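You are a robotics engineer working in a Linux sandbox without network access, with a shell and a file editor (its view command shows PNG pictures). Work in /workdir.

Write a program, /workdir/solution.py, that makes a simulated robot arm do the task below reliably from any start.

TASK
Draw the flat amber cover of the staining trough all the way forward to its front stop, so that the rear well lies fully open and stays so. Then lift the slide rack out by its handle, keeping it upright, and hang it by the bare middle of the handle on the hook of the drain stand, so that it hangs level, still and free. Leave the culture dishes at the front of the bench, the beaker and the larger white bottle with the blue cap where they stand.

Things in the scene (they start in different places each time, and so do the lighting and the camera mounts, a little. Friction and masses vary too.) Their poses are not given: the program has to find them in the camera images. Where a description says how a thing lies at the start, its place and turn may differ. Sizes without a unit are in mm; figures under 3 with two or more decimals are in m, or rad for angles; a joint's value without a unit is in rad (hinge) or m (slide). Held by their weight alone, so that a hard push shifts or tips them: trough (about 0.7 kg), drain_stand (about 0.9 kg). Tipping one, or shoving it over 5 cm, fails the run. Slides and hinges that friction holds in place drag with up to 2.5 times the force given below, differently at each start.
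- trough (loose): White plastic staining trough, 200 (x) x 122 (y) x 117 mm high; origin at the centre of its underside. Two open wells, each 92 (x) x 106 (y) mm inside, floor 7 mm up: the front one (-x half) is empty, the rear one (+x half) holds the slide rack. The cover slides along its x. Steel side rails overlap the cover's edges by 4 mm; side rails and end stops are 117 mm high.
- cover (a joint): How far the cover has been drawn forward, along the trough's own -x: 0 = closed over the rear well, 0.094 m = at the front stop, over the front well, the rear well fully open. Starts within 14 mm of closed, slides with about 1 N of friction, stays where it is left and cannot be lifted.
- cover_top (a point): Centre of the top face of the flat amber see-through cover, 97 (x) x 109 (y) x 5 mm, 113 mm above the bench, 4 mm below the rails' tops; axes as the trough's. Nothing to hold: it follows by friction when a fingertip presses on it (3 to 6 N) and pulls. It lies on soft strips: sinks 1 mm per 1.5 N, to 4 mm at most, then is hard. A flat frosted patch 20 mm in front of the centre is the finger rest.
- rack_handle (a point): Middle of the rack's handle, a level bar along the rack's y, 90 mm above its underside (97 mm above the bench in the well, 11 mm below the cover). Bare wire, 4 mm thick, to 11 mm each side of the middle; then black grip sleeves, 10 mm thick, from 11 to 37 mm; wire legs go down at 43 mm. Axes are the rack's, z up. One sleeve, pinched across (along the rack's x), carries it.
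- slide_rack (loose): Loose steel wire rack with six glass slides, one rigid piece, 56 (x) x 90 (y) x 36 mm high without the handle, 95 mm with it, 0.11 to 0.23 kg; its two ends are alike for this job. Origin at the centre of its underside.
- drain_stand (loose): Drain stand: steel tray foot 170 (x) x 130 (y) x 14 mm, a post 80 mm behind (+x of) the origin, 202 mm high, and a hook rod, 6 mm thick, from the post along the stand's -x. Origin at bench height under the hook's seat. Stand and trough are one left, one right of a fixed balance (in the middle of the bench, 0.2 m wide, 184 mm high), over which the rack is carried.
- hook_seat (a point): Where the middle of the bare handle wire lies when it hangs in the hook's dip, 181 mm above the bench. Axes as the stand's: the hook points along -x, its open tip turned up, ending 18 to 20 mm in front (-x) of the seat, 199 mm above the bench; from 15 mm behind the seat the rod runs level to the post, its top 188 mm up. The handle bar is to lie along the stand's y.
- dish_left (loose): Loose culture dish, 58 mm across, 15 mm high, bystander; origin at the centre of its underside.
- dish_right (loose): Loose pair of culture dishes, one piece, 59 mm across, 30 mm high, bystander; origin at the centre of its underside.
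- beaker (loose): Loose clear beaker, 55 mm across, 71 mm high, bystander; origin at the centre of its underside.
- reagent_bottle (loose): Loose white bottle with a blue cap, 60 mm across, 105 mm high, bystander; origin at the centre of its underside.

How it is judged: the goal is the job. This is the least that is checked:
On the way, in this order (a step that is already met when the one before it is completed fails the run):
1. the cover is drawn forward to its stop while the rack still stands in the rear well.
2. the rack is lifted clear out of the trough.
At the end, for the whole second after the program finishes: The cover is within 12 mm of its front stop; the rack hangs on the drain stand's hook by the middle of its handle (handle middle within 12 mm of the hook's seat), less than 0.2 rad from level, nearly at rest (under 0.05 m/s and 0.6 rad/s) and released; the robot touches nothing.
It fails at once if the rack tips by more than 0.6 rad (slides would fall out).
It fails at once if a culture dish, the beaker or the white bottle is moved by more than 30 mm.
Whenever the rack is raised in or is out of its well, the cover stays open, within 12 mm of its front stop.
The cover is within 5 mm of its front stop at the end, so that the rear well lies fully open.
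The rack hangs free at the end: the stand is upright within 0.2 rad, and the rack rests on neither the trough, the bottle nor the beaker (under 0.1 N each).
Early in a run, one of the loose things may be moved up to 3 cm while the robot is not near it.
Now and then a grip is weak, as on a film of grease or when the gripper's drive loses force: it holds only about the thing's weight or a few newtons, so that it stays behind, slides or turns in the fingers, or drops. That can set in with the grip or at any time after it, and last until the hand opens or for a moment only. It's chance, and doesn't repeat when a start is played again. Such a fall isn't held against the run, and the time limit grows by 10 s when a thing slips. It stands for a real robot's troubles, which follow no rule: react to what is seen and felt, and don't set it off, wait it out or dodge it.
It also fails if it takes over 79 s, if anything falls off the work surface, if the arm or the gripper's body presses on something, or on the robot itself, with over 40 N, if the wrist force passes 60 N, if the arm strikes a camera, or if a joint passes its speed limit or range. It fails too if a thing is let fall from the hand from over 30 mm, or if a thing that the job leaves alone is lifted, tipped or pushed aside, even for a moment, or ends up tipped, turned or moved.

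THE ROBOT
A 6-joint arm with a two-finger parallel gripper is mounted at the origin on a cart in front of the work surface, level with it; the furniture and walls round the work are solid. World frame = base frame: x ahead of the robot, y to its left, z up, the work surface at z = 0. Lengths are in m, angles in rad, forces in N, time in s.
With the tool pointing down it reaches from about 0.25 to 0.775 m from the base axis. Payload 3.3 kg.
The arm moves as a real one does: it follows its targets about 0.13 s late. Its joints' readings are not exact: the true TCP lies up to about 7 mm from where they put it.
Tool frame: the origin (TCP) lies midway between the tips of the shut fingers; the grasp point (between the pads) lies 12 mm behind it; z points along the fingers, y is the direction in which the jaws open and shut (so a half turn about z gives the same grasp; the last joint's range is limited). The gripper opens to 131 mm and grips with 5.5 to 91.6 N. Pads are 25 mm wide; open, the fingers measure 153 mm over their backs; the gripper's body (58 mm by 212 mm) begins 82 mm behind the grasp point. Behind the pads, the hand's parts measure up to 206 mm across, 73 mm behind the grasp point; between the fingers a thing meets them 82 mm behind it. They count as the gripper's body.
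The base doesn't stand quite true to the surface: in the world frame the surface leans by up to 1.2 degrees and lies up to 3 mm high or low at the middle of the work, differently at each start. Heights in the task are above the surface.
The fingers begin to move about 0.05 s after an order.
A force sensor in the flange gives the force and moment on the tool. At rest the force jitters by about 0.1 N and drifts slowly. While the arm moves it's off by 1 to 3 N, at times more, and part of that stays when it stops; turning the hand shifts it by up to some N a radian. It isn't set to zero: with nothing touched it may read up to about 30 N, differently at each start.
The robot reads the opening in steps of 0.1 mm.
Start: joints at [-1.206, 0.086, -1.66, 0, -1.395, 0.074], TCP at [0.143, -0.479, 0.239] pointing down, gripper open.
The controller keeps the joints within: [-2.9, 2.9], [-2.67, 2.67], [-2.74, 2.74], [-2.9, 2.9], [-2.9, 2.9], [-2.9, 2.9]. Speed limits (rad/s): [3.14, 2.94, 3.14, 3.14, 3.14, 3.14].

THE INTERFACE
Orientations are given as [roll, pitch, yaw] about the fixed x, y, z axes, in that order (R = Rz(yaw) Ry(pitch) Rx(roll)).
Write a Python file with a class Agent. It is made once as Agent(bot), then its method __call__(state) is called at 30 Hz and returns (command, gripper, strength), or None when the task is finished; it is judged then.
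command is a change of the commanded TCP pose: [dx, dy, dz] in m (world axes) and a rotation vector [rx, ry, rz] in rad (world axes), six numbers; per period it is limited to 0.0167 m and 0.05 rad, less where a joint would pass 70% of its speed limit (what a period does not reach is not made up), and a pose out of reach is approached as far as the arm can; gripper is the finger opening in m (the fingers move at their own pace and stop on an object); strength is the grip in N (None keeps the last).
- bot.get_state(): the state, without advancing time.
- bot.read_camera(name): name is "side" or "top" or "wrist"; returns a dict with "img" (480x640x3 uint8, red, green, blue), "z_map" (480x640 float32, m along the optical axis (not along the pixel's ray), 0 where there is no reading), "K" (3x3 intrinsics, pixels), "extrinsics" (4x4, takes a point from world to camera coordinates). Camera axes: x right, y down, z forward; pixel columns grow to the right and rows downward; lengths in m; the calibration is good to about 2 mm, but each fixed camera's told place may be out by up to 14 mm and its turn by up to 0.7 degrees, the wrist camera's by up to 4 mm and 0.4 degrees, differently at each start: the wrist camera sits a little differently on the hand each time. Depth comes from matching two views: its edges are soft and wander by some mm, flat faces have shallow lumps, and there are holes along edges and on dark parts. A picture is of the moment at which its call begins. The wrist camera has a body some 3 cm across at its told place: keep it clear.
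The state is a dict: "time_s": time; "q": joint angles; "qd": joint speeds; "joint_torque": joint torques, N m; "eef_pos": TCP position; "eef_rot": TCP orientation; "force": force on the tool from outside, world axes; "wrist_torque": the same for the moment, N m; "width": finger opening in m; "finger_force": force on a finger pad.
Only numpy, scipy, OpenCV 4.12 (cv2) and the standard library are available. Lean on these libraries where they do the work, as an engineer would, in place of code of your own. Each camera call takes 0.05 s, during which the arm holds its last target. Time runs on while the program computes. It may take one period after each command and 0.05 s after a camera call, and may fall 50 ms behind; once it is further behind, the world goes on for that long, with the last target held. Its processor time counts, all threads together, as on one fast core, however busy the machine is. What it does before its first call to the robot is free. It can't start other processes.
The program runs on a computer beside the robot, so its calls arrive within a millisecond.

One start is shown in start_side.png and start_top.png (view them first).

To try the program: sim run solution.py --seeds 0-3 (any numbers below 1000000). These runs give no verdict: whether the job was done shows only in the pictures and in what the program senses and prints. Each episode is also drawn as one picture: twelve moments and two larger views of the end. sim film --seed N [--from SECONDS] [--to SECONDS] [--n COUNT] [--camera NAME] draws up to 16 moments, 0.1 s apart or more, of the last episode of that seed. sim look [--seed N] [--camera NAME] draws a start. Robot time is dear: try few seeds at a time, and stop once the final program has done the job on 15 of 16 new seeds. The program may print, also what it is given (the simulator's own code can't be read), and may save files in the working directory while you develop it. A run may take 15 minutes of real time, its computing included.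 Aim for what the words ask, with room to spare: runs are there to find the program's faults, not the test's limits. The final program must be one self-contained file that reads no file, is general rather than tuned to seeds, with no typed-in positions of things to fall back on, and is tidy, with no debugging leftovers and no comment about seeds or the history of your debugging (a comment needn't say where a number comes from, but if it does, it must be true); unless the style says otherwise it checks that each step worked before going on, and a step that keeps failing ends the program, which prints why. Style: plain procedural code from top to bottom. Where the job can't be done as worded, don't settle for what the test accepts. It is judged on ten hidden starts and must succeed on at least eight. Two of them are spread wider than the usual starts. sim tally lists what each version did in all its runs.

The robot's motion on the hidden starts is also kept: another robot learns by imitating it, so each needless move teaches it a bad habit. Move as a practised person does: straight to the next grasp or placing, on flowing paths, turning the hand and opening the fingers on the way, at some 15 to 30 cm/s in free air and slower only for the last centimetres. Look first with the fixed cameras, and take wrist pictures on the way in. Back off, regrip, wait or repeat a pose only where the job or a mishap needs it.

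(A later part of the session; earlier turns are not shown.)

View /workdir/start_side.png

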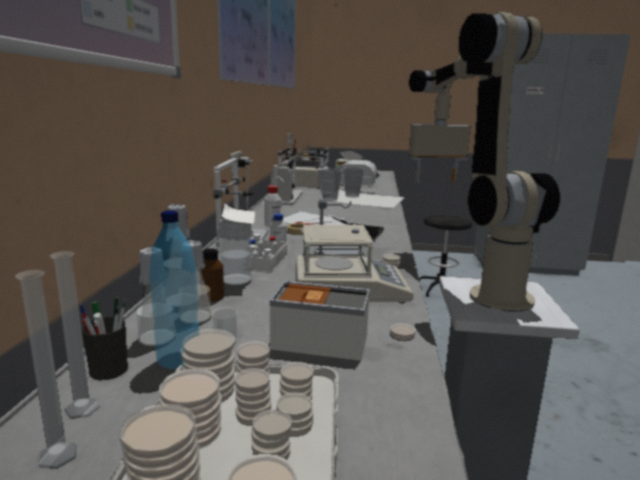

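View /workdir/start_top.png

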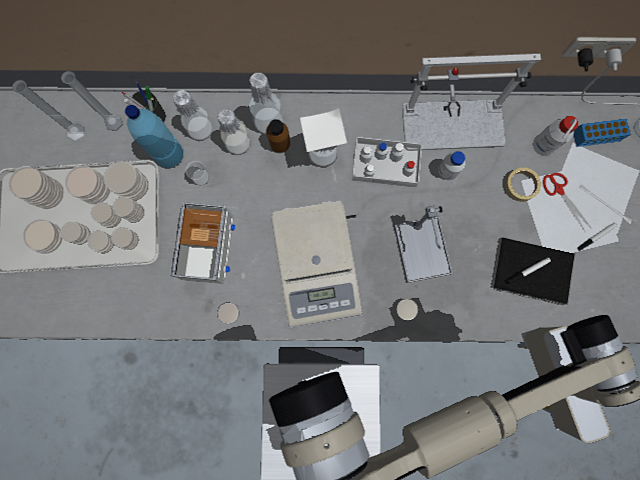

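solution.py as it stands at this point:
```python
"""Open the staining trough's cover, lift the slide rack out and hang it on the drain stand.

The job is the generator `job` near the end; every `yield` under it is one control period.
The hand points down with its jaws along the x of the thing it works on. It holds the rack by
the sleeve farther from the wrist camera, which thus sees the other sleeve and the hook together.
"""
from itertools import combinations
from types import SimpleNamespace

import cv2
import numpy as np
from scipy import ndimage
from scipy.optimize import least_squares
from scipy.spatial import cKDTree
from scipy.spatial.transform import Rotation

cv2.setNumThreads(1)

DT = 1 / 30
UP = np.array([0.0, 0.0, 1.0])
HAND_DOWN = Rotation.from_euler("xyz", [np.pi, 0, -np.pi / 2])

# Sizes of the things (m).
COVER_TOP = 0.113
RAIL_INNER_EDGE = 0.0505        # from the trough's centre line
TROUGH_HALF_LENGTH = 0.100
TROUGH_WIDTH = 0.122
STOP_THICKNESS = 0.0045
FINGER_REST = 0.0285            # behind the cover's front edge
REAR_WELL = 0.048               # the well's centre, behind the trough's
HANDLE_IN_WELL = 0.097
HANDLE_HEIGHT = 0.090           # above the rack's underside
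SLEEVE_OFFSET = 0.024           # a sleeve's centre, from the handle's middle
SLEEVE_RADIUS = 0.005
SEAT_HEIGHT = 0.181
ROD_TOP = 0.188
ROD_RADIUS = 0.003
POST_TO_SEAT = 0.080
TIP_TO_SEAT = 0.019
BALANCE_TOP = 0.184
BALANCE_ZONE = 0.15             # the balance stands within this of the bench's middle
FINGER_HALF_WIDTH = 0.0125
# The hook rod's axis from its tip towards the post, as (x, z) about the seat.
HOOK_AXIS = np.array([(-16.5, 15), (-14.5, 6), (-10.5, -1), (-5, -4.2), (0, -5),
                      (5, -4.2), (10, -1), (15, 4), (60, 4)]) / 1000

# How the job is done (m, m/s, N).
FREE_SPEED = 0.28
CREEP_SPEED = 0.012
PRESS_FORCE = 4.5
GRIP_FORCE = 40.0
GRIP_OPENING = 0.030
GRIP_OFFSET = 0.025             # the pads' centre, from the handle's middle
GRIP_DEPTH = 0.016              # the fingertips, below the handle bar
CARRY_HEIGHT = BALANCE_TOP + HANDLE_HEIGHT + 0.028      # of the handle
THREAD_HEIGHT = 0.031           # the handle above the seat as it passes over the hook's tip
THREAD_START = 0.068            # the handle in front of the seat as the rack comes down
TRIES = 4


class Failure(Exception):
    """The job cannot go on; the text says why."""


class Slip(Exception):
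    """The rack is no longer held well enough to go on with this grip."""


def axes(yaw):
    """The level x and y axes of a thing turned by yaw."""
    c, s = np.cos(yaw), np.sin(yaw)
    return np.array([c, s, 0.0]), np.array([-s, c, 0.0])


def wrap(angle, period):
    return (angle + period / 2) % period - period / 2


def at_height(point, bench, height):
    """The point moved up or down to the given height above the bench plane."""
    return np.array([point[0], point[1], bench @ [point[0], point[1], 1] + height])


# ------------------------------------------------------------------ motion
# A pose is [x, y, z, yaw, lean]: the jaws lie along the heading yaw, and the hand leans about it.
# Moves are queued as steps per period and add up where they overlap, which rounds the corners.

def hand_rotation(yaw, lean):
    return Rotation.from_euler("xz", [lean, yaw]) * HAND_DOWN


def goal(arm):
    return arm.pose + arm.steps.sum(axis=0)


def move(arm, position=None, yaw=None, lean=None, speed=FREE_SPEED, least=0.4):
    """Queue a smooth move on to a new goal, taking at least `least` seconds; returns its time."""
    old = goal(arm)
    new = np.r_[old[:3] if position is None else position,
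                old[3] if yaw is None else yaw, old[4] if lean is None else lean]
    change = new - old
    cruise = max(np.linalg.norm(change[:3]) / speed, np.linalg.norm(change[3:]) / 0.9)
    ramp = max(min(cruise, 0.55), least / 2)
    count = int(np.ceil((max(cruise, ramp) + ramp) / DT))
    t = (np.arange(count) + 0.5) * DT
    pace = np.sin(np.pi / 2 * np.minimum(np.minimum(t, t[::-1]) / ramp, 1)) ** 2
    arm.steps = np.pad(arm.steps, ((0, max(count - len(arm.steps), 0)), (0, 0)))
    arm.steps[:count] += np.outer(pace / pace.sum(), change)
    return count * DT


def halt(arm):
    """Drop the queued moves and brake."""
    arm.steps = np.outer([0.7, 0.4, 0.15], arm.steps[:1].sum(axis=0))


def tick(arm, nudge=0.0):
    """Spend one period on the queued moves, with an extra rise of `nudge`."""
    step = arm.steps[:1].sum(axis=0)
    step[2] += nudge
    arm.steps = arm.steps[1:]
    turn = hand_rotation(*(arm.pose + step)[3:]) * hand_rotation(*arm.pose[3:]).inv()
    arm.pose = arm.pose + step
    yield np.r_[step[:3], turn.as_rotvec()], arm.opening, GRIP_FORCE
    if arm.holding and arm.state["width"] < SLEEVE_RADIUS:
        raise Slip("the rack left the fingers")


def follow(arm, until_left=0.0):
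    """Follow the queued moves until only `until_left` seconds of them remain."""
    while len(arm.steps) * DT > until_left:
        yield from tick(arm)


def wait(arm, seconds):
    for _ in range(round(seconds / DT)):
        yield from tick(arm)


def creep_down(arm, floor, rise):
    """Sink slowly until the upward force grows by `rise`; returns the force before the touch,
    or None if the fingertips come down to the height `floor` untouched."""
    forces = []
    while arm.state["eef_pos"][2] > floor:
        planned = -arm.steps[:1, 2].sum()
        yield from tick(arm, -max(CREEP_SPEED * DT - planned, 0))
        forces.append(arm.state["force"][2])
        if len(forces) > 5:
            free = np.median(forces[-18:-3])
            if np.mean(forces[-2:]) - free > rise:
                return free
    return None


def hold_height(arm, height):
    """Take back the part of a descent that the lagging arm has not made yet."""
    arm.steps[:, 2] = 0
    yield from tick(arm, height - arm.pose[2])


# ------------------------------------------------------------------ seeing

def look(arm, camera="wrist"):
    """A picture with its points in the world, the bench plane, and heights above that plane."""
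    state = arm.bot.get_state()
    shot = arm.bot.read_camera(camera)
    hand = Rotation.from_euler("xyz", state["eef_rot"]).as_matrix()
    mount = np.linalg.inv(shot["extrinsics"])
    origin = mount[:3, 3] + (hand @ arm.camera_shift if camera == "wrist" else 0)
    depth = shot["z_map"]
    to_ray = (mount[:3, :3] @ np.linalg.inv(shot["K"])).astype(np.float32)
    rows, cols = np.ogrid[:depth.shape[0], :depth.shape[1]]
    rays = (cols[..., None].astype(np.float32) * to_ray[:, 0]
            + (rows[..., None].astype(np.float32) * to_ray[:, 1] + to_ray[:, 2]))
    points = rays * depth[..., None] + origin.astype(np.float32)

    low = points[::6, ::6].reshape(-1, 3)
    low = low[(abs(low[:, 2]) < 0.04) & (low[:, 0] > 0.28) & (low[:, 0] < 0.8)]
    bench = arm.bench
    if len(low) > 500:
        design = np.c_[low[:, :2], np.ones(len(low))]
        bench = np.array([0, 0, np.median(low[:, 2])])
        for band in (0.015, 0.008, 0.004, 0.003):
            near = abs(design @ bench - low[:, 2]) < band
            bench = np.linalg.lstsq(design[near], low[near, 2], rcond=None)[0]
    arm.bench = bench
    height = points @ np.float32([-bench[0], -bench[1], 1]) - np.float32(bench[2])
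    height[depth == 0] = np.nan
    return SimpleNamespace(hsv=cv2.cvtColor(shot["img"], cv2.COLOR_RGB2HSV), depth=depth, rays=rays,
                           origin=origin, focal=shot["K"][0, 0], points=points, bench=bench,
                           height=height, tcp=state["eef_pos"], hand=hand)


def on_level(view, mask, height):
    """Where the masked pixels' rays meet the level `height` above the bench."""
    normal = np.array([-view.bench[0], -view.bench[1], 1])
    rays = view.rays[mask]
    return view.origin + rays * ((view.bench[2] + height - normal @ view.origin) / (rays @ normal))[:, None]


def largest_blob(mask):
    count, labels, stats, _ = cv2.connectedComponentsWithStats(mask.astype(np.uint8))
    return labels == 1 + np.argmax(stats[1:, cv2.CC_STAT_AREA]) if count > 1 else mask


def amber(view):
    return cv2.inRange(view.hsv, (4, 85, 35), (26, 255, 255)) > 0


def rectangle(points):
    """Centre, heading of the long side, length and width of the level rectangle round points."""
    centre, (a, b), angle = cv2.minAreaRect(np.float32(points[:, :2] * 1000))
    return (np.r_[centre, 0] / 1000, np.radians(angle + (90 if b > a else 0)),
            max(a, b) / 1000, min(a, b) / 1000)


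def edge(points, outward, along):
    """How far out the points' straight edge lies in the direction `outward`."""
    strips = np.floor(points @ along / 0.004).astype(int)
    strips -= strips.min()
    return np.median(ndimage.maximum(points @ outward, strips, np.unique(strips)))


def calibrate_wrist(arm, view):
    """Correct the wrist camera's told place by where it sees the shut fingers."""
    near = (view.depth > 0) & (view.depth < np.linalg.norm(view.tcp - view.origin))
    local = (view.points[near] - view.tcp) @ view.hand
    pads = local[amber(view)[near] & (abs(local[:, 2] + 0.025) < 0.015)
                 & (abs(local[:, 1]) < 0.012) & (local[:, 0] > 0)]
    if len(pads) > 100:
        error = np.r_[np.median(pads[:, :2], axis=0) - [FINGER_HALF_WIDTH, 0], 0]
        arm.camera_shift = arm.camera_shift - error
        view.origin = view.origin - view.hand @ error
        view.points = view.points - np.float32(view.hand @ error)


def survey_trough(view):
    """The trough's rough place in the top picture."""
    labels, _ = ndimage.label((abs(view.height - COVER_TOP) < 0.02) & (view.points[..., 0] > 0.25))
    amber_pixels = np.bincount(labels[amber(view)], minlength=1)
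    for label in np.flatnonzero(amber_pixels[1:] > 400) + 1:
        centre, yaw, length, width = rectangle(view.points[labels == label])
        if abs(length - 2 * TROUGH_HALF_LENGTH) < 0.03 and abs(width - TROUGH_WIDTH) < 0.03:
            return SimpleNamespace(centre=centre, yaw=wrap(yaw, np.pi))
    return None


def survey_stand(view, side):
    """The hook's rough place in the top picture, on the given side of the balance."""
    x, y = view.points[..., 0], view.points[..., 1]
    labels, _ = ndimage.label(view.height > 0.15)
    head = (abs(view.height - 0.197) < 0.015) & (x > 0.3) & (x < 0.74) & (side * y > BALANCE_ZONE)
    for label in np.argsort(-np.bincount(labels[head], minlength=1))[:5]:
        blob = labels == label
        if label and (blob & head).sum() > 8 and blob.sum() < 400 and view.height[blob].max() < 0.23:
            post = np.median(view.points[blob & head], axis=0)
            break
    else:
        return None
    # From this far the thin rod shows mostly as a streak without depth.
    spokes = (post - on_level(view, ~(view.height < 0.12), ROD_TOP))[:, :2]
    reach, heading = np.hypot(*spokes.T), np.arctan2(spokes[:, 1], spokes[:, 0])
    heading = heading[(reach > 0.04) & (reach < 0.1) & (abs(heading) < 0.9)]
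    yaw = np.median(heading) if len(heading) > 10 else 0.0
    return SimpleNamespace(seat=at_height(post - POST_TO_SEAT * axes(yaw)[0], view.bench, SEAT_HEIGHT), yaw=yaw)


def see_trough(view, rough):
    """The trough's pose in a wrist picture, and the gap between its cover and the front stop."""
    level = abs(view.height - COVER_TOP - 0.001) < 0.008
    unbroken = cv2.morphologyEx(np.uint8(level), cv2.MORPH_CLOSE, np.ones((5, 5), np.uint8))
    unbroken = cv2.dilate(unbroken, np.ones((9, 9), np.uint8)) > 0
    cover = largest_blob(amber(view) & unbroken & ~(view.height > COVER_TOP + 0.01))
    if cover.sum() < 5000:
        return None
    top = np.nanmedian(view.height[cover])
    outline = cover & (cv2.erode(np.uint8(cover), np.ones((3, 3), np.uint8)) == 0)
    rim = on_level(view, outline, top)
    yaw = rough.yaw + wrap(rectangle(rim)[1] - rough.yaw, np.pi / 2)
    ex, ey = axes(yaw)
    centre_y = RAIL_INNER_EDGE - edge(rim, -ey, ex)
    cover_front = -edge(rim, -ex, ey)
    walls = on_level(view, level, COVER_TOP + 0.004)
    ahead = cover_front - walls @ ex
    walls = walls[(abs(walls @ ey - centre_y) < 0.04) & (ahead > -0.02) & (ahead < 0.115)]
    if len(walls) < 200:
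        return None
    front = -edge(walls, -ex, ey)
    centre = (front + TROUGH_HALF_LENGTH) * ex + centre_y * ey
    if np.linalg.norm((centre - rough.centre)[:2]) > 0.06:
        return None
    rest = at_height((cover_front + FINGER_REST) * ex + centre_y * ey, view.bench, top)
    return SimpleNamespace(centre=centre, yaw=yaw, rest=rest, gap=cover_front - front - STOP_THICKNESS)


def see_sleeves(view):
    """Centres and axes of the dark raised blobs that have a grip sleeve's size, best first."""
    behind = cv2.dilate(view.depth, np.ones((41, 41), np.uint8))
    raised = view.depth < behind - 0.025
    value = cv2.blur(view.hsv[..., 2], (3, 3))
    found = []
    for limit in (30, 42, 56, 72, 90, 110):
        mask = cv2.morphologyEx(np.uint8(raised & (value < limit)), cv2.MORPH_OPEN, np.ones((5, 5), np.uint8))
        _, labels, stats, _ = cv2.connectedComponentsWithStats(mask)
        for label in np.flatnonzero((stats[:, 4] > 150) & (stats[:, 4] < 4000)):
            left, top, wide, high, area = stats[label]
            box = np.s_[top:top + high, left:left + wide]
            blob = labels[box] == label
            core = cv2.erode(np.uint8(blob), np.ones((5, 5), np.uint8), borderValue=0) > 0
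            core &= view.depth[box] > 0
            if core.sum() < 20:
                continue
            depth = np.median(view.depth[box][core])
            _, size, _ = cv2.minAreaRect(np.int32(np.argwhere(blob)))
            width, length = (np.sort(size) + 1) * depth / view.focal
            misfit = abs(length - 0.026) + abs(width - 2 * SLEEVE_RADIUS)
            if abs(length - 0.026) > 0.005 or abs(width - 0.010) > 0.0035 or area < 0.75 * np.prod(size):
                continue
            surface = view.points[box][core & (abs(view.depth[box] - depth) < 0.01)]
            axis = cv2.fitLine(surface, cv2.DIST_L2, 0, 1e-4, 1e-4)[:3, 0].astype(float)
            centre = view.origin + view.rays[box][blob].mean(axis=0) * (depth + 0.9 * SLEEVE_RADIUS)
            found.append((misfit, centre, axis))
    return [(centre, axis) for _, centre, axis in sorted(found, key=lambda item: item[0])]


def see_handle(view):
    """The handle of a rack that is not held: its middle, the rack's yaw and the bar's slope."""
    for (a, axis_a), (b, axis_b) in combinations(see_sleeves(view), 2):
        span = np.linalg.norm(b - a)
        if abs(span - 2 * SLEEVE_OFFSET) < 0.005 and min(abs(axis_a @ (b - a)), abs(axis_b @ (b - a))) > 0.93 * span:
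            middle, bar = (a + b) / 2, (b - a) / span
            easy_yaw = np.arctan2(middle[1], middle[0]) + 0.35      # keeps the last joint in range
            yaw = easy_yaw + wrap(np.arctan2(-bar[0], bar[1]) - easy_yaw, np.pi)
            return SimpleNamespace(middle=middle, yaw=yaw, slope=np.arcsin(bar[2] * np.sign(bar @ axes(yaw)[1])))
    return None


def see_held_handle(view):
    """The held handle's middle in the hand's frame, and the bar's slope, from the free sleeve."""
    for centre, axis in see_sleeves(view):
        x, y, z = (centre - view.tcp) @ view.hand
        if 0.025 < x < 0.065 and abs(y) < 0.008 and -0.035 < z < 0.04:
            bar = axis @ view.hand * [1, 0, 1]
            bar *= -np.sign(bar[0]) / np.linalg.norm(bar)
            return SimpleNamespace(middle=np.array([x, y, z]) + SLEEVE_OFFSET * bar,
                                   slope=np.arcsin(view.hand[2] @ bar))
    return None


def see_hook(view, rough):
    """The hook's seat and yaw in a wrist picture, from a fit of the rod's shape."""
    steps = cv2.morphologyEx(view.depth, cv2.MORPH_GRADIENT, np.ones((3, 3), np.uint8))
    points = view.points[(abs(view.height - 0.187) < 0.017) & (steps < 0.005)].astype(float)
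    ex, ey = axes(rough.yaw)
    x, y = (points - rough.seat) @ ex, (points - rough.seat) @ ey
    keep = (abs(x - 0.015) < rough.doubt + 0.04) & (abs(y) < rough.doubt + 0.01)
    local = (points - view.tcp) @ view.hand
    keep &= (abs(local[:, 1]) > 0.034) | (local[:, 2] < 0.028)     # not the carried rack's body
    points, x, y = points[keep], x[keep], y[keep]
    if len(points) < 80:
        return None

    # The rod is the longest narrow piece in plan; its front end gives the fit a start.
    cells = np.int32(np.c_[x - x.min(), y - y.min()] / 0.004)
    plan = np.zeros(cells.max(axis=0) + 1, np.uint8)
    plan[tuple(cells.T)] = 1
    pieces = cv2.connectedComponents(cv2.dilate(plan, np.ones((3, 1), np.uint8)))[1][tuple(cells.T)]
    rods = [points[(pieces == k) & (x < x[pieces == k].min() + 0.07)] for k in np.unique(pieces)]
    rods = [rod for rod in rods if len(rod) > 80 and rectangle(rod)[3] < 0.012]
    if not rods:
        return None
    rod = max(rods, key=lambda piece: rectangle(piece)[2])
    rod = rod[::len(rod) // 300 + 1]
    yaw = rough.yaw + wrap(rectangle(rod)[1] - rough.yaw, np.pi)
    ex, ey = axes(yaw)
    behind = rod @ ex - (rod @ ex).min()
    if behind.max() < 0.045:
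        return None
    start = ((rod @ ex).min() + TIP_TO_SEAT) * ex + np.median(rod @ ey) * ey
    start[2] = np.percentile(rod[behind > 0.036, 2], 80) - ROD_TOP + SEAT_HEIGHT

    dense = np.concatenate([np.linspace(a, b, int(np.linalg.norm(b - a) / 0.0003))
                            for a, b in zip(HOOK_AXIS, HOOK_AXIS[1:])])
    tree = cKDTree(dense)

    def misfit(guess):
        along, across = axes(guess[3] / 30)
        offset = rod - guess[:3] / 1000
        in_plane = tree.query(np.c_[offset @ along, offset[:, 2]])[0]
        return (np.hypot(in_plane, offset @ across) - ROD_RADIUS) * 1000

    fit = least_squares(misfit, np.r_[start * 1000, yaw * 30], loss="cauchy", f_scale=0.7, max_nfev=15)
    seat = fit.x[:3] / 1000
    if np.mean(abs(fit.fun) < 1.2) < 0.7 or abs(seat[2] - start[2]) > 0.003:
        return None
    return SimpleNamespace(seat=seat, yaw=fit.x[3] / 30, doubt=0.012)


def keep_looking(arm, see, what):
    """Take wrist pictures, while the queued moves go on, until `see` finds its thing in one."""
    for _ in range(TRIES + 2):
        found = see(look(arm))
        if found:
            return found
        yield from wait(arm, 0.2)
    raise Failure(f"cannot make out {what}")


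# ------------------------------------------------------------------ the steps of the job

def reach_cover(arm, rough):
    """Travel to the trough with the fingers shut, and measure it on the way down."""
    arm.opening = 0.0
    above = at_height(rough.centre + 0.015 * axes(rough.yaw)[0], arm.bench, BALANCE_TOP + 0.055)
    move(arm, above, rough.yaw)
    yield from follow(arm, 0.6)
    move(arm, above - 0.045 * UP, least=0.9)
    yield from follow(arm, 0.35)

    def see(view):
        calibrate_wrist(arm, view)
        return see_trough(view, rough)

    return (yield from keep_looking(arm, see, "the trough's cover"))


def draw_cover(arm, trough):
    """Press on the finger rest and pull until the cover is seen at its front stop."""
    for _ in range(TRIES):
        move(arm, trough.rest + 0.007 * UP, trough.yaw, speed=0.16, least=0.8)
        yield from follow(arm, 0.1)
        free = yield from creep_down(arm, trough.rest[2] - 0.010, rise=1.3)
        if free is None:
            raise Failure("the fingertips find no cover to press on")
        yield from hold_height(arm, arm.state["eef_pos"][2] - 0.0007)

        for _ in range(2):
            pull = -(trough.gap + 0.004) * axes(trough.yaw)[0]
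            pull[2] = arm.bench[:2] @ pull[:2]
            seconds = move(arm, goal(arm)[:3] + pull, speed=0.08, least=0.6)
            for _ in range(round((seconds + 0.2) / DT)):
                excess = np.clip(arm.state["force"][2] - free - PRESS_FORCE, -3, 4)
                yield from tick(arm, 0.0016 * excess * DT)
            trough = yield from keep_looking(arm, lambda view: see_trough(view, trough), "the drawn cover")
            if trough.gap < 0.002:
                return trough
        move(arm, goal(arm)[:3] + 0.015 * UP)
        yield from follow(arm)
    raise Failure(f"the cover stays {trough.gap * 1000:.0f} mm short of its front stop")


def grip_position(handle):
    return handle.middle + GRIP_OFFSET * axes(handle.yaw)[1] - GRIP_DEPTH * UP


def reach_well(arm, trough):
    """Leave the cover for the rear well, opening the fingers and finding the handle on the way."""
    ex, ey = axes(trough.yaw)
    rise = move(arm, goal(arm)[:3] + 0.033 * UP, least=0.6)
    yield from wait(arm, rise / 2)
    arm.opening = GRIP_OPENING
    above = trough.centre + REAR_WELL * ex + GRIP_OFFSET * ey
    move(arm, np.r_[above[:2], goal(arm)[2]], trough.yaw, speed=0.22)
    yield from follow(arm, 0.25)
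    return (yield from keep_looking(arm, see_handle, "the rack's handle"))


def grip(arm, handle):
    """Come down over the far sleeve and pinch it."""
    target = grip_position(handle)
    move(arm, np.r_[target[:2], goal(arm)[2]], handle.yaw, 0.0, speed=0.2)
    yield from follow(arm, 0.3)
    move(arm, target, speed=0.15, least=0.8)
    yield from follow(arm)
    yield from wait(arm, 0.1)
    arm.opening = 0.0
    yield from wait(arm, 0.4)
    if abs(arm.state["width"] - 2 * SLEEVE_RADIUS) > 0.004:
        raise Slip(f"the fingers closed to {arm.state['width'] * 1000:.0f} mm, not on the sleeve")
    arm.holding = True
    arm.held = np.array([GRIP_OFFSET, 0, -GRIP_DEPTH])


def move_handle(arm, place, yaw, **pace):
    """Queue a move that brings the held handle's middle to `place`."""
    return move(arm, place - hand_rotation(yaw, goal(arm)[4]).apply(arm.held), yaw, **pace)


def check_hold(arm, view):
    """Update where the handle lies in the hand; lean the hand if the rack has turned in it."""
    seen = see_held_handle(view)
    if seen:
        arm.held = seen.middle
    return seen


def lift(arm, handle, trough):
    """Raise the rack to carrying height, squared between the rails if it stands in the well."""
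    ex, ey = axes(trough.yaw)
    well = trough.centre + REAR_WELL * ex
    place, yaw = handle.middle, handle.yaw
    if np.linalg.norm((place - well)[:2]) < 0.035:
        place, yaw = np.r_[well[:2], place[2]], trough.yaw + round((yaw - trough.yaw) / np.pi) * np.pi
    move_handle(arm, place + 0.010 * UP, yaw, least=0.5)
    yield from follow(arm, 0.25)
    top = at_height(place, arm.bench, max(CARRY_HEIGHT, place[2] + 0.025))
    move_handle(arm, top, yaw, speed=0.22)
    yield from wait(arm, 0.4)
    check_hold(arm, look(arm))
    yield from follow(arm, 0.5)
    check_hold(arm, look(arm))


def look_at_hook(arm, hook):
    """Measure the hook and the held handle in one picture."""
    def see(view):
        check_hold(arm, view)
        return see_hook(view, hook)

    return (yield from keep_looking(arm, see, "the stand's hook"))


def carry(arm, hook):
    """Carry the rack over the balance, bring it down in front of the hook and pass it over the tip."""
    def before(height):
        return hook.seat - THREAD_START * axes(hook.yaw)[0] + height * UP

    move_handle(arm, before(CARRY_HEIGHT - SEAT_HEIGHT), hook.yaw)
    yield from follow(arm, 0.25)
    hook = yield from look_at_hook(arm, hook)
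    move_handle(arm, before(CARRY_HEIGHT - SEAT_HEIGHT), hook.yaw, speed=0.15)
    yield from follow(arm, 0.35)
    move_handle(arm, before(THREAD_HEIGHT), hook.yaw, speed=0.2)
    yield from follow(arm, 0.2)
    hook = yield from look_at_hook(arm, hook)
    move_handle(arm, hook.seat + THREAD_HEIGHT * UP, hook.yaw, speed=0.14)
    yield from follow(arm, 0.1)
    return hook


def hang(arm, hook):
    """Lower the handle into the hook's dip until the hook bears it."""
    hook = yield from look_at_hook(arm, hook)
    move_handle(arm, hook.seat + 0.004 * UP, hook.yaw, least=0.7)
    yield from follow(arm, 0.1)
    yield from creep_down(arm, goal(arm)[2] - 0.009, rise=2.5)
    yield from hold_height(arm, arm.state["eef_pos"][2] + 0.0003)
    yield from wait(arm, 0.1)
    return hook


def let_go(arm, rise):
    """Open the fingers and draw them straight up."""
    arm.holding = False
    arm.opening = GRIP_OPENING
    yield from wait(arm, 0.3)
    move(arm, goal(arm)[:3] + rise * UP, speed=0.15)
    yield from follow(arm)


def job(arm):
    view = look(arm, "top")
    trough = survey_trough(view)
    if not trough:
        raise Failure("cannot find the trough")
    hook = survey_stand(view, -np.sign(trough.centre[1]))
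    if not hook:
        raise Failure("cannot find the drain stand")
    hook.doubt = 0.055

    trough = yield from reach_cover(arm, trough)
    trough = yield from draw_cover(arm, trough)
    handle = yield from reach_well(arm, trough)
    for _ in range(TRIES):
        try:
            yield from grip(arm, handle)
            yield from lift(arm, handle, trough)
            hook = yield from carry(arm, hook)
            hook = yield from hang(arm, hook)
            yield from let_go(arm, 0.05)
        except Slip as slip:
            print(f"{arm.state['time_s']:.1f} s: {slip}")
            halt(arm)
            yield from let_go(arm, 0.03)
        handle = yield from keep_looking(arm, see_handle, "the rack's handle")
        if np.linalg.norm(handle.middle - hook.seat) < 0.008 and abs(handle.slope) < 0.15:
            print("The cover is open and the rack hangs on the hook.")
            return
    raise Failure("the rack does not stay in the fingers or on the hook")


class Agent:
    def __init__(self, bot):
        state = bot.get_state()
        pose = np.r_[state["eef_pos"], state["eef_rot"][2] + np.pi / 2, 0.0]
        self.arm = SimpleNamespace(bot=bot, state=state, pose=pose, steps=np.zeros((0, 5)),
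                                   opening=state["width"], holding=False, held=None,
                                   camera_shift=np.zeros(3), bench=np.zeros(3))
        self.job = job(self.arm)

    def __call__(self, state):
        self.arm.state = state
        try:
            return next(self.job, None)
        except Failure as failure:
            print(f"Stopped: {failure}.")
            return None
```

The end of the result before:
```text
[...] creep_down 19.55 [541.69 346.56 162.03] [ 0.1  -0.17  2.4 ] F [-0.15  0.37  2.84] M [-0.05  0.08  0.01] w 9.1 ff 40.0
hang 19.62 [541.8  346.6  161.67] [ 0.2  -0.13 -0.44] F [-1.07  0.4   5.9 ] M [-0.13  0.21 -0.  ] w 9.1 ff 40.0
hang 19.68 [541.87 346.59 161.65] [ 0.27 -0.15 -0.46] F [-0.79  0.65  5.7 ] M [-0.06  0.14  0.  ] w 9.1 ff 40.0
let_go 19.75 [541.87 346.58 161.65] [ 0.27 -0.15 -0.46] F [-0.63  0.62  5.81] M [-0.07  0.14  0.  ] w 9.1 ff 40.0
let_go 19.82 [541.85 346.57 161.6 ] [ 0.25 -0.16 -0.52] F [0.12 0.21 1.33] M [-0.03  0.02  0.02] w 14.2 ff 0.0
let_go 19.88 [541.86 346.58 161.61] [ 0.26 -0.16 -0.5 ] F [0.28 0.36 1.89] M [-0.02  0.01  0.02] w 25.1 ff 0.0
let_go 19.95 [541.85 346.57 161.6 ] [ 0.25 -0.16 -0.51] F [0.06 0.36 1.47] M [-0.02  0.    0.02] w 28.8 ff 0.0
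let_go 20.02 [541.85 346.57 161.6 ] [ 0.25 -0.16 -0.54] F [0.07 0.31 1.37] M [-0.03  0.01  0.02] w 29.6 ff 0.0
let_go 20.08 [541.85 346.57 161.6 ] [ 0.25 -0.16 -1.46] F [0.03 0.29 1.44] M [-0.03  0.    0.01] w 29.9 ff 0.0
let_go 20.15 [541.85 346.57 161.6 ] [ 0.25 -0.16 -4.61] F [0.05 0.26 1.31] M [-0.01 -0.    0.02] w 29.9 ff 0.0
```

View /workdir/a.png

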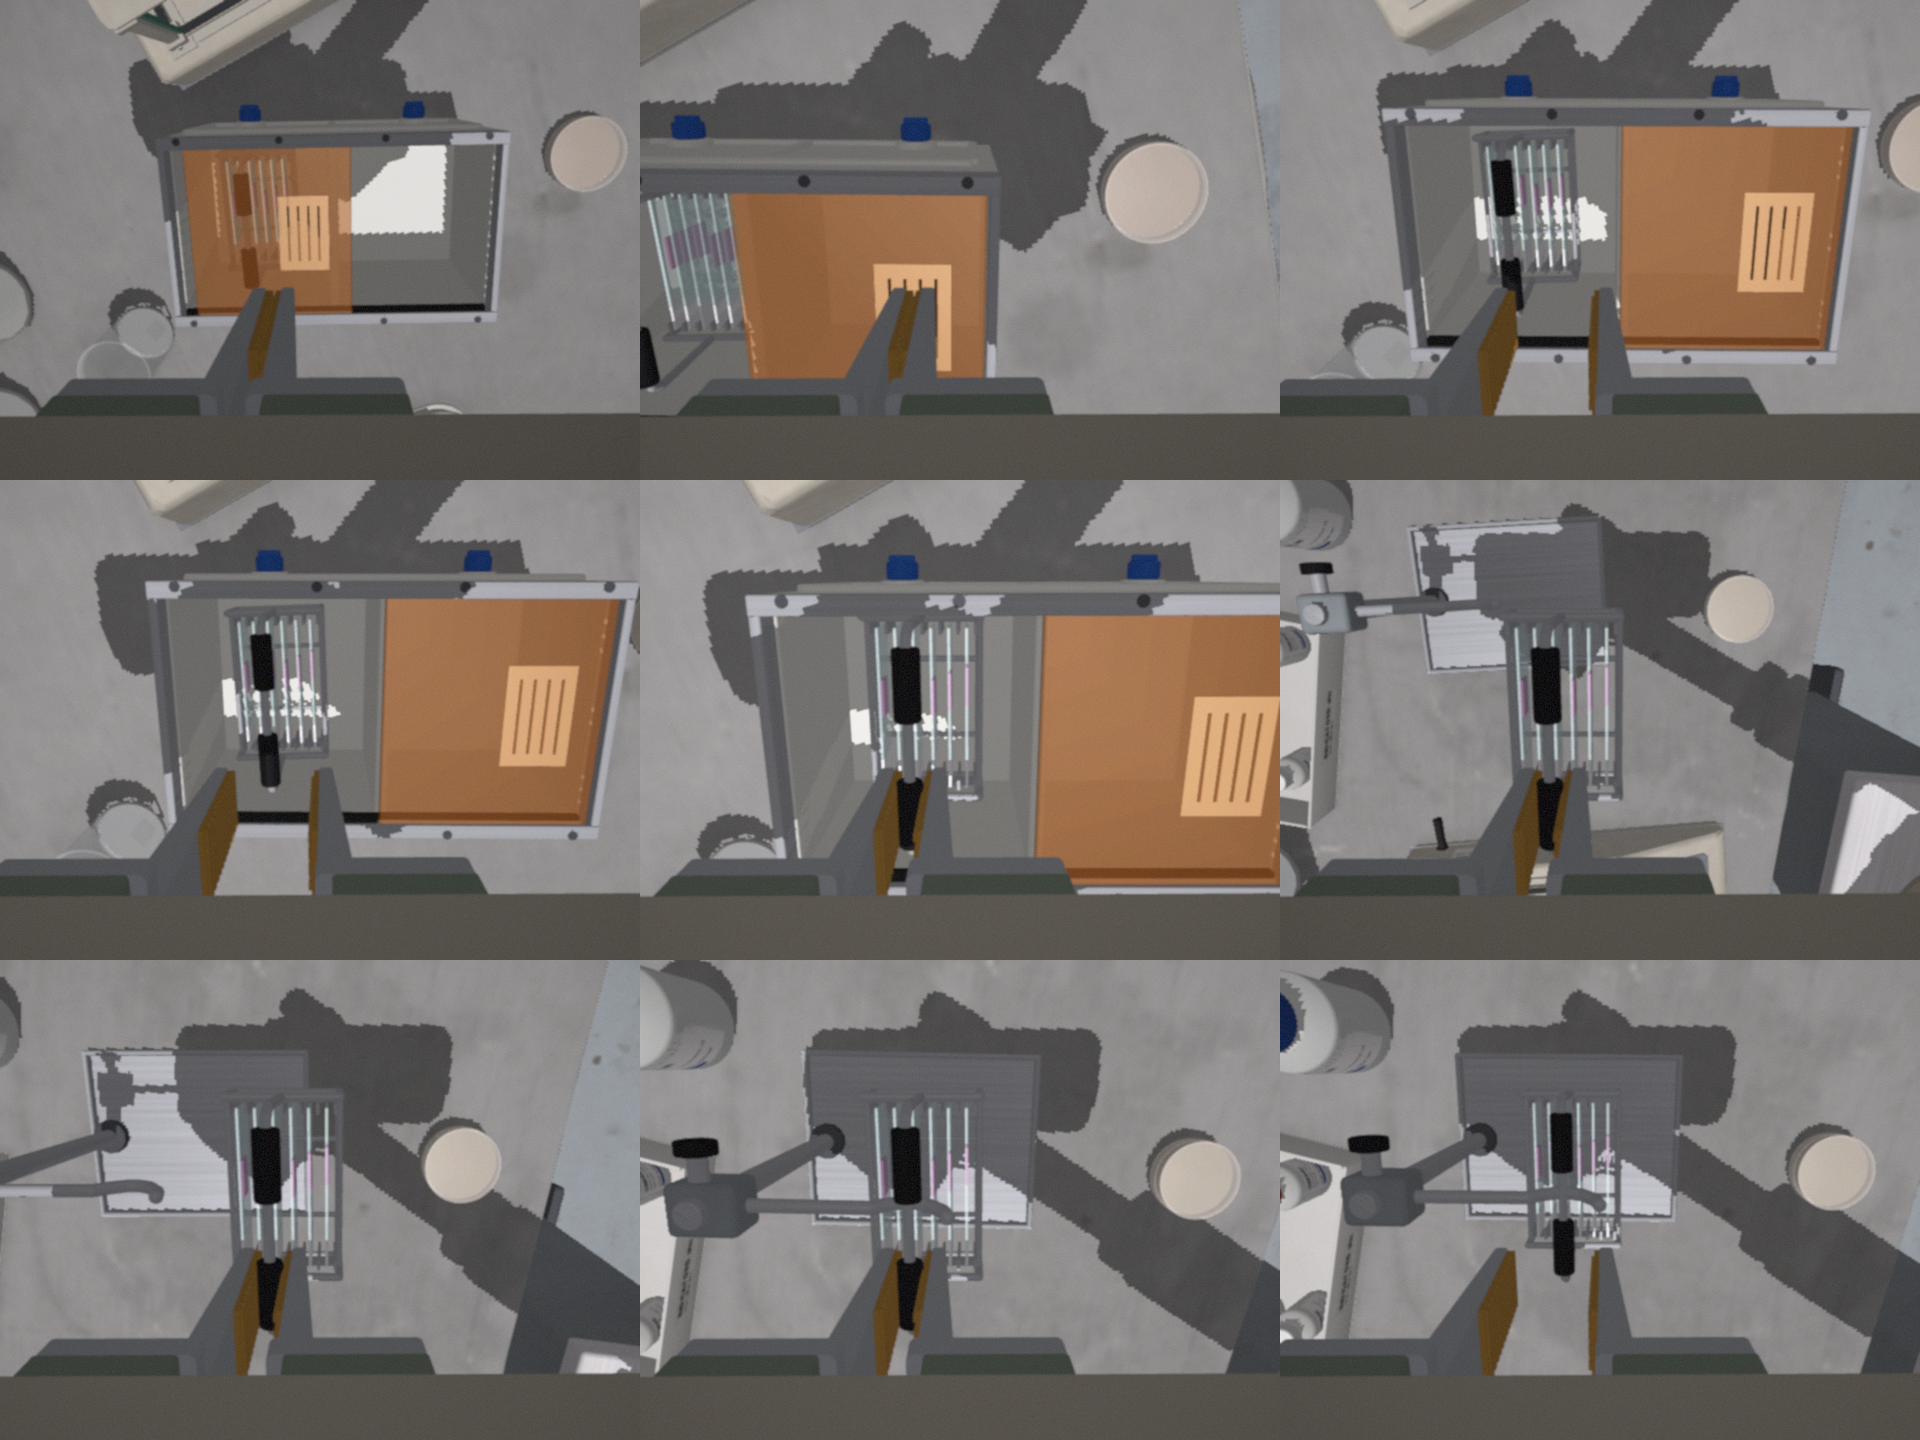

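```bash
cd /workdir; python3 - <<'E'
s=open('solution.py').read()
def rep(a,b):
    global s
    assert s.count(a)==1,a
    s=s.replace(a,b)
def block(a,b,new):
    global s
    i=s.index(a); j=s.index(b,i); s=s[:i]+new+s[j:]
rep("PRESS_FORCE = 4.5\n","PRESS_FORCE = 5.2\nSAG = 0.0018                    # the arm dips by about this as it starts a pull\n")
rep("CREEP_SPEED = 0.012\n","")
rep("COVER_TOP = 0.113\n","COVER_TOP = 0.113\nCOVER_STIFFNESS = 1500          # N/m\n")
rep("HANDLE_HEIGHT + 0.028","HANDLE_HEIGHT + 0.032")
rep("HANDLE_IN_WELL = 0.097\n","")
block("def creep_down","def hold_height",'''def follow_gently(arm, limit, until_left=0.0):
    """Like `follow`, but brakes and returns False if the wrist force changes by over `limit`."""
    free = arm.state["force"].copy()
    while len(arm.steps) * DT > until_left:
        yield from tick(arm)
        if np.linalg.norm(arm.state["force"] - free) > limit:
            halt(arm)
            return False
    return True


def press_force(arm):
    """What the two shut fingertips press with together."""
    return 2 * arm.state["finger_force"]


def creep_down(arm, speed, floor, rise):
    """Sink until something is touched (True) or the fingertips are down at the height `floor`.
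    A touch is a `rise` in the upward force, or any force on the pads of an empty hand."""
    forces = []
    while arm.state["eef_pos"][2] > floor:
        planned = -arm.steps[:1, 2].sum()
        yield from tick(arm, -max(speed * DT - planned, 0))
        forces.append(arm.state["force"][2])
        if len(forces) > 5 and np.mean(forces[-2:]) - np.median(forces[-18:-3]) > rise:
            return True
        if not arm.holding and press_force(arm) > 0.5:
            return True
    return False


''')
block("def reach_cover","def grip_position",'''def reach_cover(arm, rough):
    """Travel to the trough with the fingers shut, and measure it on the way down."""
    arm.opening = 0.0
    above = at_height(rough.centre + 0.015 * axes(rough.yaw)[0], arm.bench, BALANCE_TOP + 0.055)
    move(arm, above, rough.yaw)
    yield from follow(arm, 0.65)
    move(arm, at_height(above, arm.bench, COVER_TOP + 0.04), least=1.1)
    yield from follow(arm, 0.5)

    def see(view):
        calibrate_wrist(arm, view)
        return see_trough(view, rough)

    return (yield from keep_looking(arm, see, "the trough's cover"))


def pull(arm, trough, force):
    """Pull the pressed cover through its gap, keeping the press at `force`."""
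    stroke = -(trough.gap + 0.003) * axes(trough.yaw)[0]
    stroke[2] = arm.bench[:2] @ stroke[:2]
    seconds = move(arm, goal(arm)[:3] + stroke, speed=0.09, least=0.6)
    times = np.arange(0, seconds + 0.15, DT)
    for relief in np.diff(np.interp(times, [0.05, 0.25, 0.7, 1.15], [0, SAG, SAG, 0])):
        excess = np.clip(press_force(arm) - force, -2, 1)
        yield from tick(arm, relief + 1.6 * excess / COVER_STIFFNESS * DT)


def draw_cover(arm, trough):
    """Press on the finger rest and pull, until the cover is seen at its front stop."""
    for attempt in range(TRIES):
        force = PRESS_FORCE + 0.4 * attempt
        move(arm, trough.rest + 0.007 * UP, trough.yaw, speed=0.16, least=0.8)
        yield from follow(arm, 0.1)
        if not (yield from creep_down(arm, 0.018, trough.rest[2] - 0.010, rise=3.0)):
            raise Failure("the fingertips find no cover to press on")
        deeper = max(0.9 * force - press_force(arm), 0) / COVER_STIFFNESS
        yield from hold_height(arm, arm.state["eef_pos"][2] - deeper)
        yield from pull(arm, trough, force)
        trough = yield from keep_looking(arm, lambda view: see_trough(view, trough), "the drawn cover")
        if trough.gap < 0.0015:
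            return trough
        move(arm, goal(arm)[:3] + 0.012 * UP)
        yield from follow(arm, 0.1)
    raise Failure(f"the cover stays {trough.gap * 1000:.0f} mm short of its front stop")


''')
block("def grip_position","def reach_well","")
rep('''    yield from follow(arm, 0.25)
    return (yield from keep_looking(arm, see_handle''','''    yield from follow(arm, 0.45)
    return (yield from keep_looking(arm, see_handle''')
block("def grip(","def job(",'''def grip(arm, handle):
    """Come down over the far sleeve and pinch it."""
    along = np.cos(handle.slope) * axes(handle.yaw)[1] + np.sin(handle.slope) * UP
    target = handle.middle + GRIP_OFFSET * along - GRIP_DEPTH * UP
    move(arm, np.r_[target[:2], goal(arm)[2]], handle.yaw, 0.0, speed=0.2)
    yield from follow(arm, 0.3)
    move(arm, target, speed=0.15, least=0.8)
    if not (yield from follow_gently(arm, 10.0)):
        raise Slip("the hand met something on its way down to the handle")
    yield from wait(arm, 0.1)
    arm.opening = 0.0
    yield from wait(arm, 0.3)
    if abs(arm.state["width"] - 2 * SLEEVE_RADIUS) > 0.004:
        raise Slip(f"the fingers closed to {arm.state['width'] * 1000:.0f} mm, not on the sleeve")
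    arm.holding = True
    arm.held = hand_rotation(handle.yaw, 0.0).inv().apply(handle.middle - target)


def move_handle(arm, place, yaw, lean=None, **pace):
    """Queue a move that brings the held handle's middle to `place`."""
    lean = goal(arm)[4] if lean is None else lean
    return move(arm, place - hand_rotation(yaw, lean).apply(arm.held), yaw, lean, **pace)


def lift(arm, handle, trough):
    """Raise the rack to carrying height, squared between the rails if it stands in a well.
    If it catches, or gives in the fingers as they take its weight, set it down again."""
    ex, ey = axes(trough.yaw)
    place, yaw, gripped = handle.middle, handle.yaw, goal(arm)
    for well in (trough.centre + WELL_OFFSET * ex, trough.centre - WELL_OFFSET * ex):
        if np.linalg.norm((place - well)[:2]) < 0.035:
            place, yaw = np.r_[well[:2], place[2]], yaw + wrap(trough.yaw - yaw, np.pi)
    move_handle(arm, place + 0.010 * UP, yaw, least=0.5)
    yield from follow(arm, 0.25)
    top = max(at_height(place, arm.bench, CARRY_HEIGHT)[2], place[2] + 0.025)
    seconds = move_handle(arm, np.r_[place[:2], top], yaw, speed=0.22, least=1.0)
    free = yield from follow_gently(arm, 8.0, seconds - 0.4)
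    seen = see_held_handle(look(arm)) if free else None
    if seen and abs(seen.slope - handle.slope) < 0.12 and seen.middle[2] - arm.held[2] < 0.005:
        arm.held = seen.middle
        if (yield from follow_gently(arm, 8.0, 0.5)):
            return
    halt(arm)
    sunk = max(seen.middle[2] - arm.held[2], 0) if seen else 0.0
    move(arm, np.r_[goal(arm)[:2], gripped[2] + 0.002 + sunk], speed=0.1)
    yield from follow_gently(arm, 8.0)
    raise Slip("the rack caught, or gave in the fingers, as it was lifted")


def look_at_hook(arm, hook):
    """Measure the hook and the held handle in one picture."""
    def see(view):
        seen = see_held_handle(view)
        if seen:
            arm.held, arm.slope = seen.middle, seen.slope
        return see_hook(view, hook)

    return (yield from keep_looking(arm, see, "the stand's hook"))


def levelling_lean(arm):
    """The lean of the hand that levels a rack which has turned in the fingers."""
    turned = abs(arm.slope) > 0.1
    return np.clip(goal(arm)[4] - turned * arm.slope, -0.4, 0.1)


def carry(arm, hook):
    """Carry the rack over the balance, bring it down in front of the hook and pass it over the tip."""
    def before(height):
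        return hook.seat - THREAD_START * axes(hook.yaw)[0] + height * UP

    move_handle(arm, before(CARRY_HEIGHT - SEAT_HEIGHT), hook.yaw)
    yield from follow(arm, 0.5)
    hook = yield from look_at_hook(arm, hook)
    move_handle(arm, before(CARRY_HEIGHT - SEAT_HEIGHT), hook.yaw, levelling_lean(arm), speed=0.15, least=0.5)
    yield from follow(arm, 0.35)
    move_handle(arm, before(THREAD_HEIGHT), hook.yaw, speed=0.2)
    yield from follow(arm, 0.3)
    hook = yield from look_at_hook(arm, hook)
    move_handle(arm, before(THREAD_HEIGHT), hook.yaw)
    move_handle(arm, hook.seat + THREAD_HEIGHT * UP, hook.yaw, speed=0.14)
    if not (yield from follow_gently(arm, 6.0, 0.2)):
        raise Failure("the rack meets something on its way over the hook")
    return hook


def hang(arm, hook):
    """Lower the handle into the hook's dip until the hook bears it."""
    hook = yield from look_at_hook(arm, hook)
    move_handle(arm, hook.seat + 0.004 * UP, hook.yaw, levelling_lean(arm), least=0.7)
    yield from follow(arm, 0.1)
    yield from creep_down(arm, 0.012, goal(arm)[2] - 0.012, rise=2.0)
    yield from hold_height(arm, arm.state["eef_pos"][2] + 0.0003)
    return hook


def let_go(arm, rise):
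    """Open the fingers and draw them straight up."""
    arm.holding = False
    arm.opening = GRIP_OPENING
    yield from wait(arm, 0.2)
    move(arm, goal(arm)[:3] + rise * UP, speed=0.15)
    yield from follow(arm)


''')
s=s.replace("REAR_WELL = 0.048               # the well's centre, behind the trough's","WELL_OFFSET = 0.048             # a well's centre, from the trough's").replace("REAR_WELL","WELL_OFFSET")
rep("held=None,","held=None, slope=0.0,")
rep("let_go(arm, 0.03)","let_go(arm, 0.05)")
open('solution.py','w').write(s)
E
cat > summ.py <<'E'
import pickle,sys,numpy as np,re,glob
np.set_printoptions(precision=1,suppress=True,linewidth=200)
for f in sys.argv[1:]:
    log,pics,ev=pickle.load(open(f,'rb'))
    ff=np.array([2*s['finger_force'] for p,_,s in log if p=='pull'])
    print(f,'T %.1f'%log[-1][2]['time_s'],'pics',len(pics),'None',[e for e in ev if e.endswith('None')]); print('   press',ff[::4])
    num=lambda e:np.array([float(x) for x in re.findall(r'-?\d+\.\d*(?:e-?\d+)?',e.split('{')[1])])
    tr=[num(e) for e in ev if 'see_trough' in e and '{' in e]; sv=[num(e) for e in ev if 'survey_' in e and '{' in e]
    if tr: print('   trough',sv[0][:2]*1e3,'yaw %.2f'%tr[0][3],'d0',(tr[0][:2]-sv[0][:2])*1e3,'moved',(tr[-1][:2]-tr[0][:2])*1e3,'gaps',np.array([t[-1] for t in tr])*1e3)
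    hk=[num(e) for e in ev if 'see_hook' in e and '{' in e]; hd=[num(e) for e in ev if 'see_handle' in e and '{' in e]; hh=[num(e) for e in ev if 'see_held' in e and '{' in e]
    if hk: print('   hook',hk[-1][:2]*1e3,'yaw %.2f'%hk[-1][3],'d0',(hk[-1][:3]-sv[1][:3])*1e3,'%.2f'%(hk[-1][3]-sv[1][3]),[(h[:3]-hk[-1][:3])*1e3 for h in hk[:-1]],'final',(hd[-1][:3]-hk[-1][:3])*1e3,'slope',hd[-1][4])
    print('   held',' '.join('%s %.2f'%(h[:3]*1e3,h[3]) for h in hh))
E
cat > go.sh <<'E'
python3 mk.py; sim run dev.py --seeds $1 > out.txt; grep -v 'drawn\|printed' out.txt; python3 summ.py $(grep -o 'rec/r[0-9_]*.pkl' out.txt)
E
rm rec/*; bash go.sh 1-6
```

```text
seed 1: ran (16.72 s)
  peaks (forces smoothed over 0.04 s; joint_speed as a share of its limit): {'wrist_N': 6.05, 'joint_speed': 0.23}
    The cover is open and the rack hangs on the hook.
    /workdir/rec/r223423_1398.pkl shift [0.0018 0.0032 0.    ]
seed 2: ran (20.13 s)
  peaks (forces smoothed over 0.04 s; joint_speed as a share of its limit): {'wrist_N': 6.37, 'joint_speed': 0.32}
    The cover is open and the rack hangs on the hook.
    /workdir/rec/r223423_1399.pkl shift [ 0.0027 -0.0002  0.    ]
seed 3: ran (18.75 s)
  peaks (forces smoothed over 0.04 s; joint_speed as a share of its limit): {'wrist_N': 5.93, 'joint_speed': 0.26}
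    The cover is open and the rack hangs on the hook.
    /workdir/rec/r223423_1401.pkl shift [-0.0002  0.0004  0.    ]
seed 4: ran (19.77 s)
  peaks (forces smoothed over 0.04 s; joint_speed as a share of its limit): {'wrist_N': 5.95, 'joint_speed': 0.31}
    The cover is open and the rack hangs on the hook.
    /workdir/rec/r223423_1402.pkl shift [-0.0003  0.0007  0.    ]
seed 5: ran (7.8 s)
  peaks (forces smoothed over 0.04 s; joint_speed as a share of its limit): {'wrist_N': 6.38, 'joint_speed': 0.26}
    /workdir/rec/r223452_1431.pkl shift [-0.0029 -0.0006  0.    ]
seed 6: ran (18.08 s)
  peaks (forces smoothed over 0.04 s; joint_speed as a share of its limit): {'wrist_N': 5.87, 'joint_speed': 0.33}
    The cover is open and the rack hangs on the hook.
    /workdir/rec/r223455_1434.pkl shift [ 0.0003 -0.0006  0.    ]
6 run
rec/r223423_1398.pkl T 15.4 pics 9 None []
   press [2.  3.  4.1 5.5 4.9 4.4 3.3 3.4 4.  4.6 4.9 5.1]
   trough [ 498.3 -303.5] yaw 0.27 d0 [  5.8 -16.9] moved [-3.4  0.3] gaps [78.3  0. ]
   hook [540.4 320.9] yaw -0.03 d0 [ 32.3 -30.3  -0.4] 0.06 [array([0.6, 0.6, 0.6]), array([-0.1, -0.2, -0.2])] final [-0.7  0.   0.4] slope 0.0121
   held [ 25.1  -0.2 -14.5] 0.01 [ 25.2  -0.1 -14.5] -0.00 [ 25.   -0.1 -14.6] 0.00 [ 25.2  -0.2 -14.5] 0.01
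rec/r223423_1399.pkl T 18.8 pics 10 None []
   press [1.6 3.2 4.  5.4 4.6 3.7 3.  3.  3.7 4.3 4.6 4.6 4.8 2.2 3.2 3.9 5.1 4.2 3.6]
   trough [508.2 335.5] yaw -0.25 d0 [-15.   -9.3] moved [-5.3 -1.4] gaps [89.9  2.7 -0.7]
   hook [ 524.2 -230.9] yaw -0.26 d0 [  5.3   0.9 -14.1] 0.13 [array([-1.8,  2.8,  1.7]), array([-0.3,  0. , -0.6])] final [-0.6 -0.7  0.4] slope 0.0308
   held [ 24.5   0.2 -15. ] -0.01 [ 24.5   0.3 -15.5] 0.00 [ 24.4   0.3 -15.3] -0.00 [ 24.4   0.2 -15.1] -0.01
rec/r223423_1401.pkl T 17.4 pics 11 None ['13.17 see_hook pic 6 None']
   press [1.9 3.3 4.1 4.9 3.8 2.9 2.6 3.2 4.2 5.  5.3 5.2 5.3 3.2 3.8 4.9 4.  3.3]
   trough [ 415.1 -289.5] yaw 0.05 d0 [-4.9 11. ] moved [-8.4  0.7] gaps [82.1  5.9 -0.8]
   hook [429.4 298.6] yaw -0.22 d0 [21.8 -2.3 -8.1] 0.00 [array([-0.8, -1.4, -0.8]), array([ 0.1, -0.8, -0.2])] final [-0.3 -0.7 -0.8] slope 0.0054
   held [ 25.5   0.1 -15.1] 0.01 [ 26.4   0.3 -15.4] 0.01 [ 25.8   0.2 -15.2] 0.02 [ 25.6   0.1 -15.1] 0.02 [ 25.4   0.1 -14.9] 0.01
rec/r223423_1402.pkl T 18.4 pics 10 None []
   press [1.2 2.8 3.7 5.2 3.8 2.9 2.5 2.9 3.8 4.6 4.9 4.8 5.  1.2 2.2 2.4 4.  3.7 3.3]
   trough [522.3 275.2] yaw -0.25 d0 [ 3.2 -7.3] moved [-4.3 -0.9] gaps [88.7  4.1 -0.5]
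   hook [ 521.2 -357.3] yaw -0.17 d0 [ 31.6 -19.4  -0.1] 0.12 [array([ 0.4,  0.3, -1.1]), array([ 1. ,  0.7, -0.2])] final [0.3 0.9 0. ] slope 0.0061
   held [ 25.    0.2 -15.8] -0.03 [ 25.2   0.2 -16.2] -0.02 [ 25.2   0.2 -16.4] -0.01 [ 24.9   0.2 -16. ] -0.02
rec/r223452_1431.pkl T 6.5 pics 8 None ['5.00 see_trough pic 2 None', '5.25 see_trough pic 3 None', '5.50 see_trough pic 4 None', '5.75 see_trough pic 5 None', '6.00 see_trough pic 6 None', '6.25 see_trough pic 7 None']
   press [1.5 3.1 4.4 5.8 5.2 4.9 4.1 3.3 3.5 4.  4.2 4.1 4.3 4.6]
   trough [ 496.5 -380. ] yaw -0.13 d0 [-3.4  1.1] moved [0. 0.] gaps [92.]
   held 
rec/r223455_1434.pkl T 16.7 pics 9 None []
   press [1.7 3.3 4.1 5.3 4.2 3.3 2.9 3.2 4.  4.8 5.  5.  5.1]
   trough [449.3 350.7] yaw -0.08 d0 [0.4 0.5] moved [-1.8  0.2] gaps [86.  -0.3]
   hook [ 497.6 -231.3] yaw -0.14 d0 [ 24.9  -2.2 -12.4] -0.07 [array([-0.8,  0.3, -0.7]), array([ 0.1,  0.7, -0.1])] final [ 0.   0.3 -0.1] slope 0.053
   held [ 25.1   0.2 -15.1] -0.03 [ 25.1   0.2 -15.8] -0.01 [ 25.1   0.2 -15.4] -0.01 [ 25.    0.2 -15.3] -0.01
```

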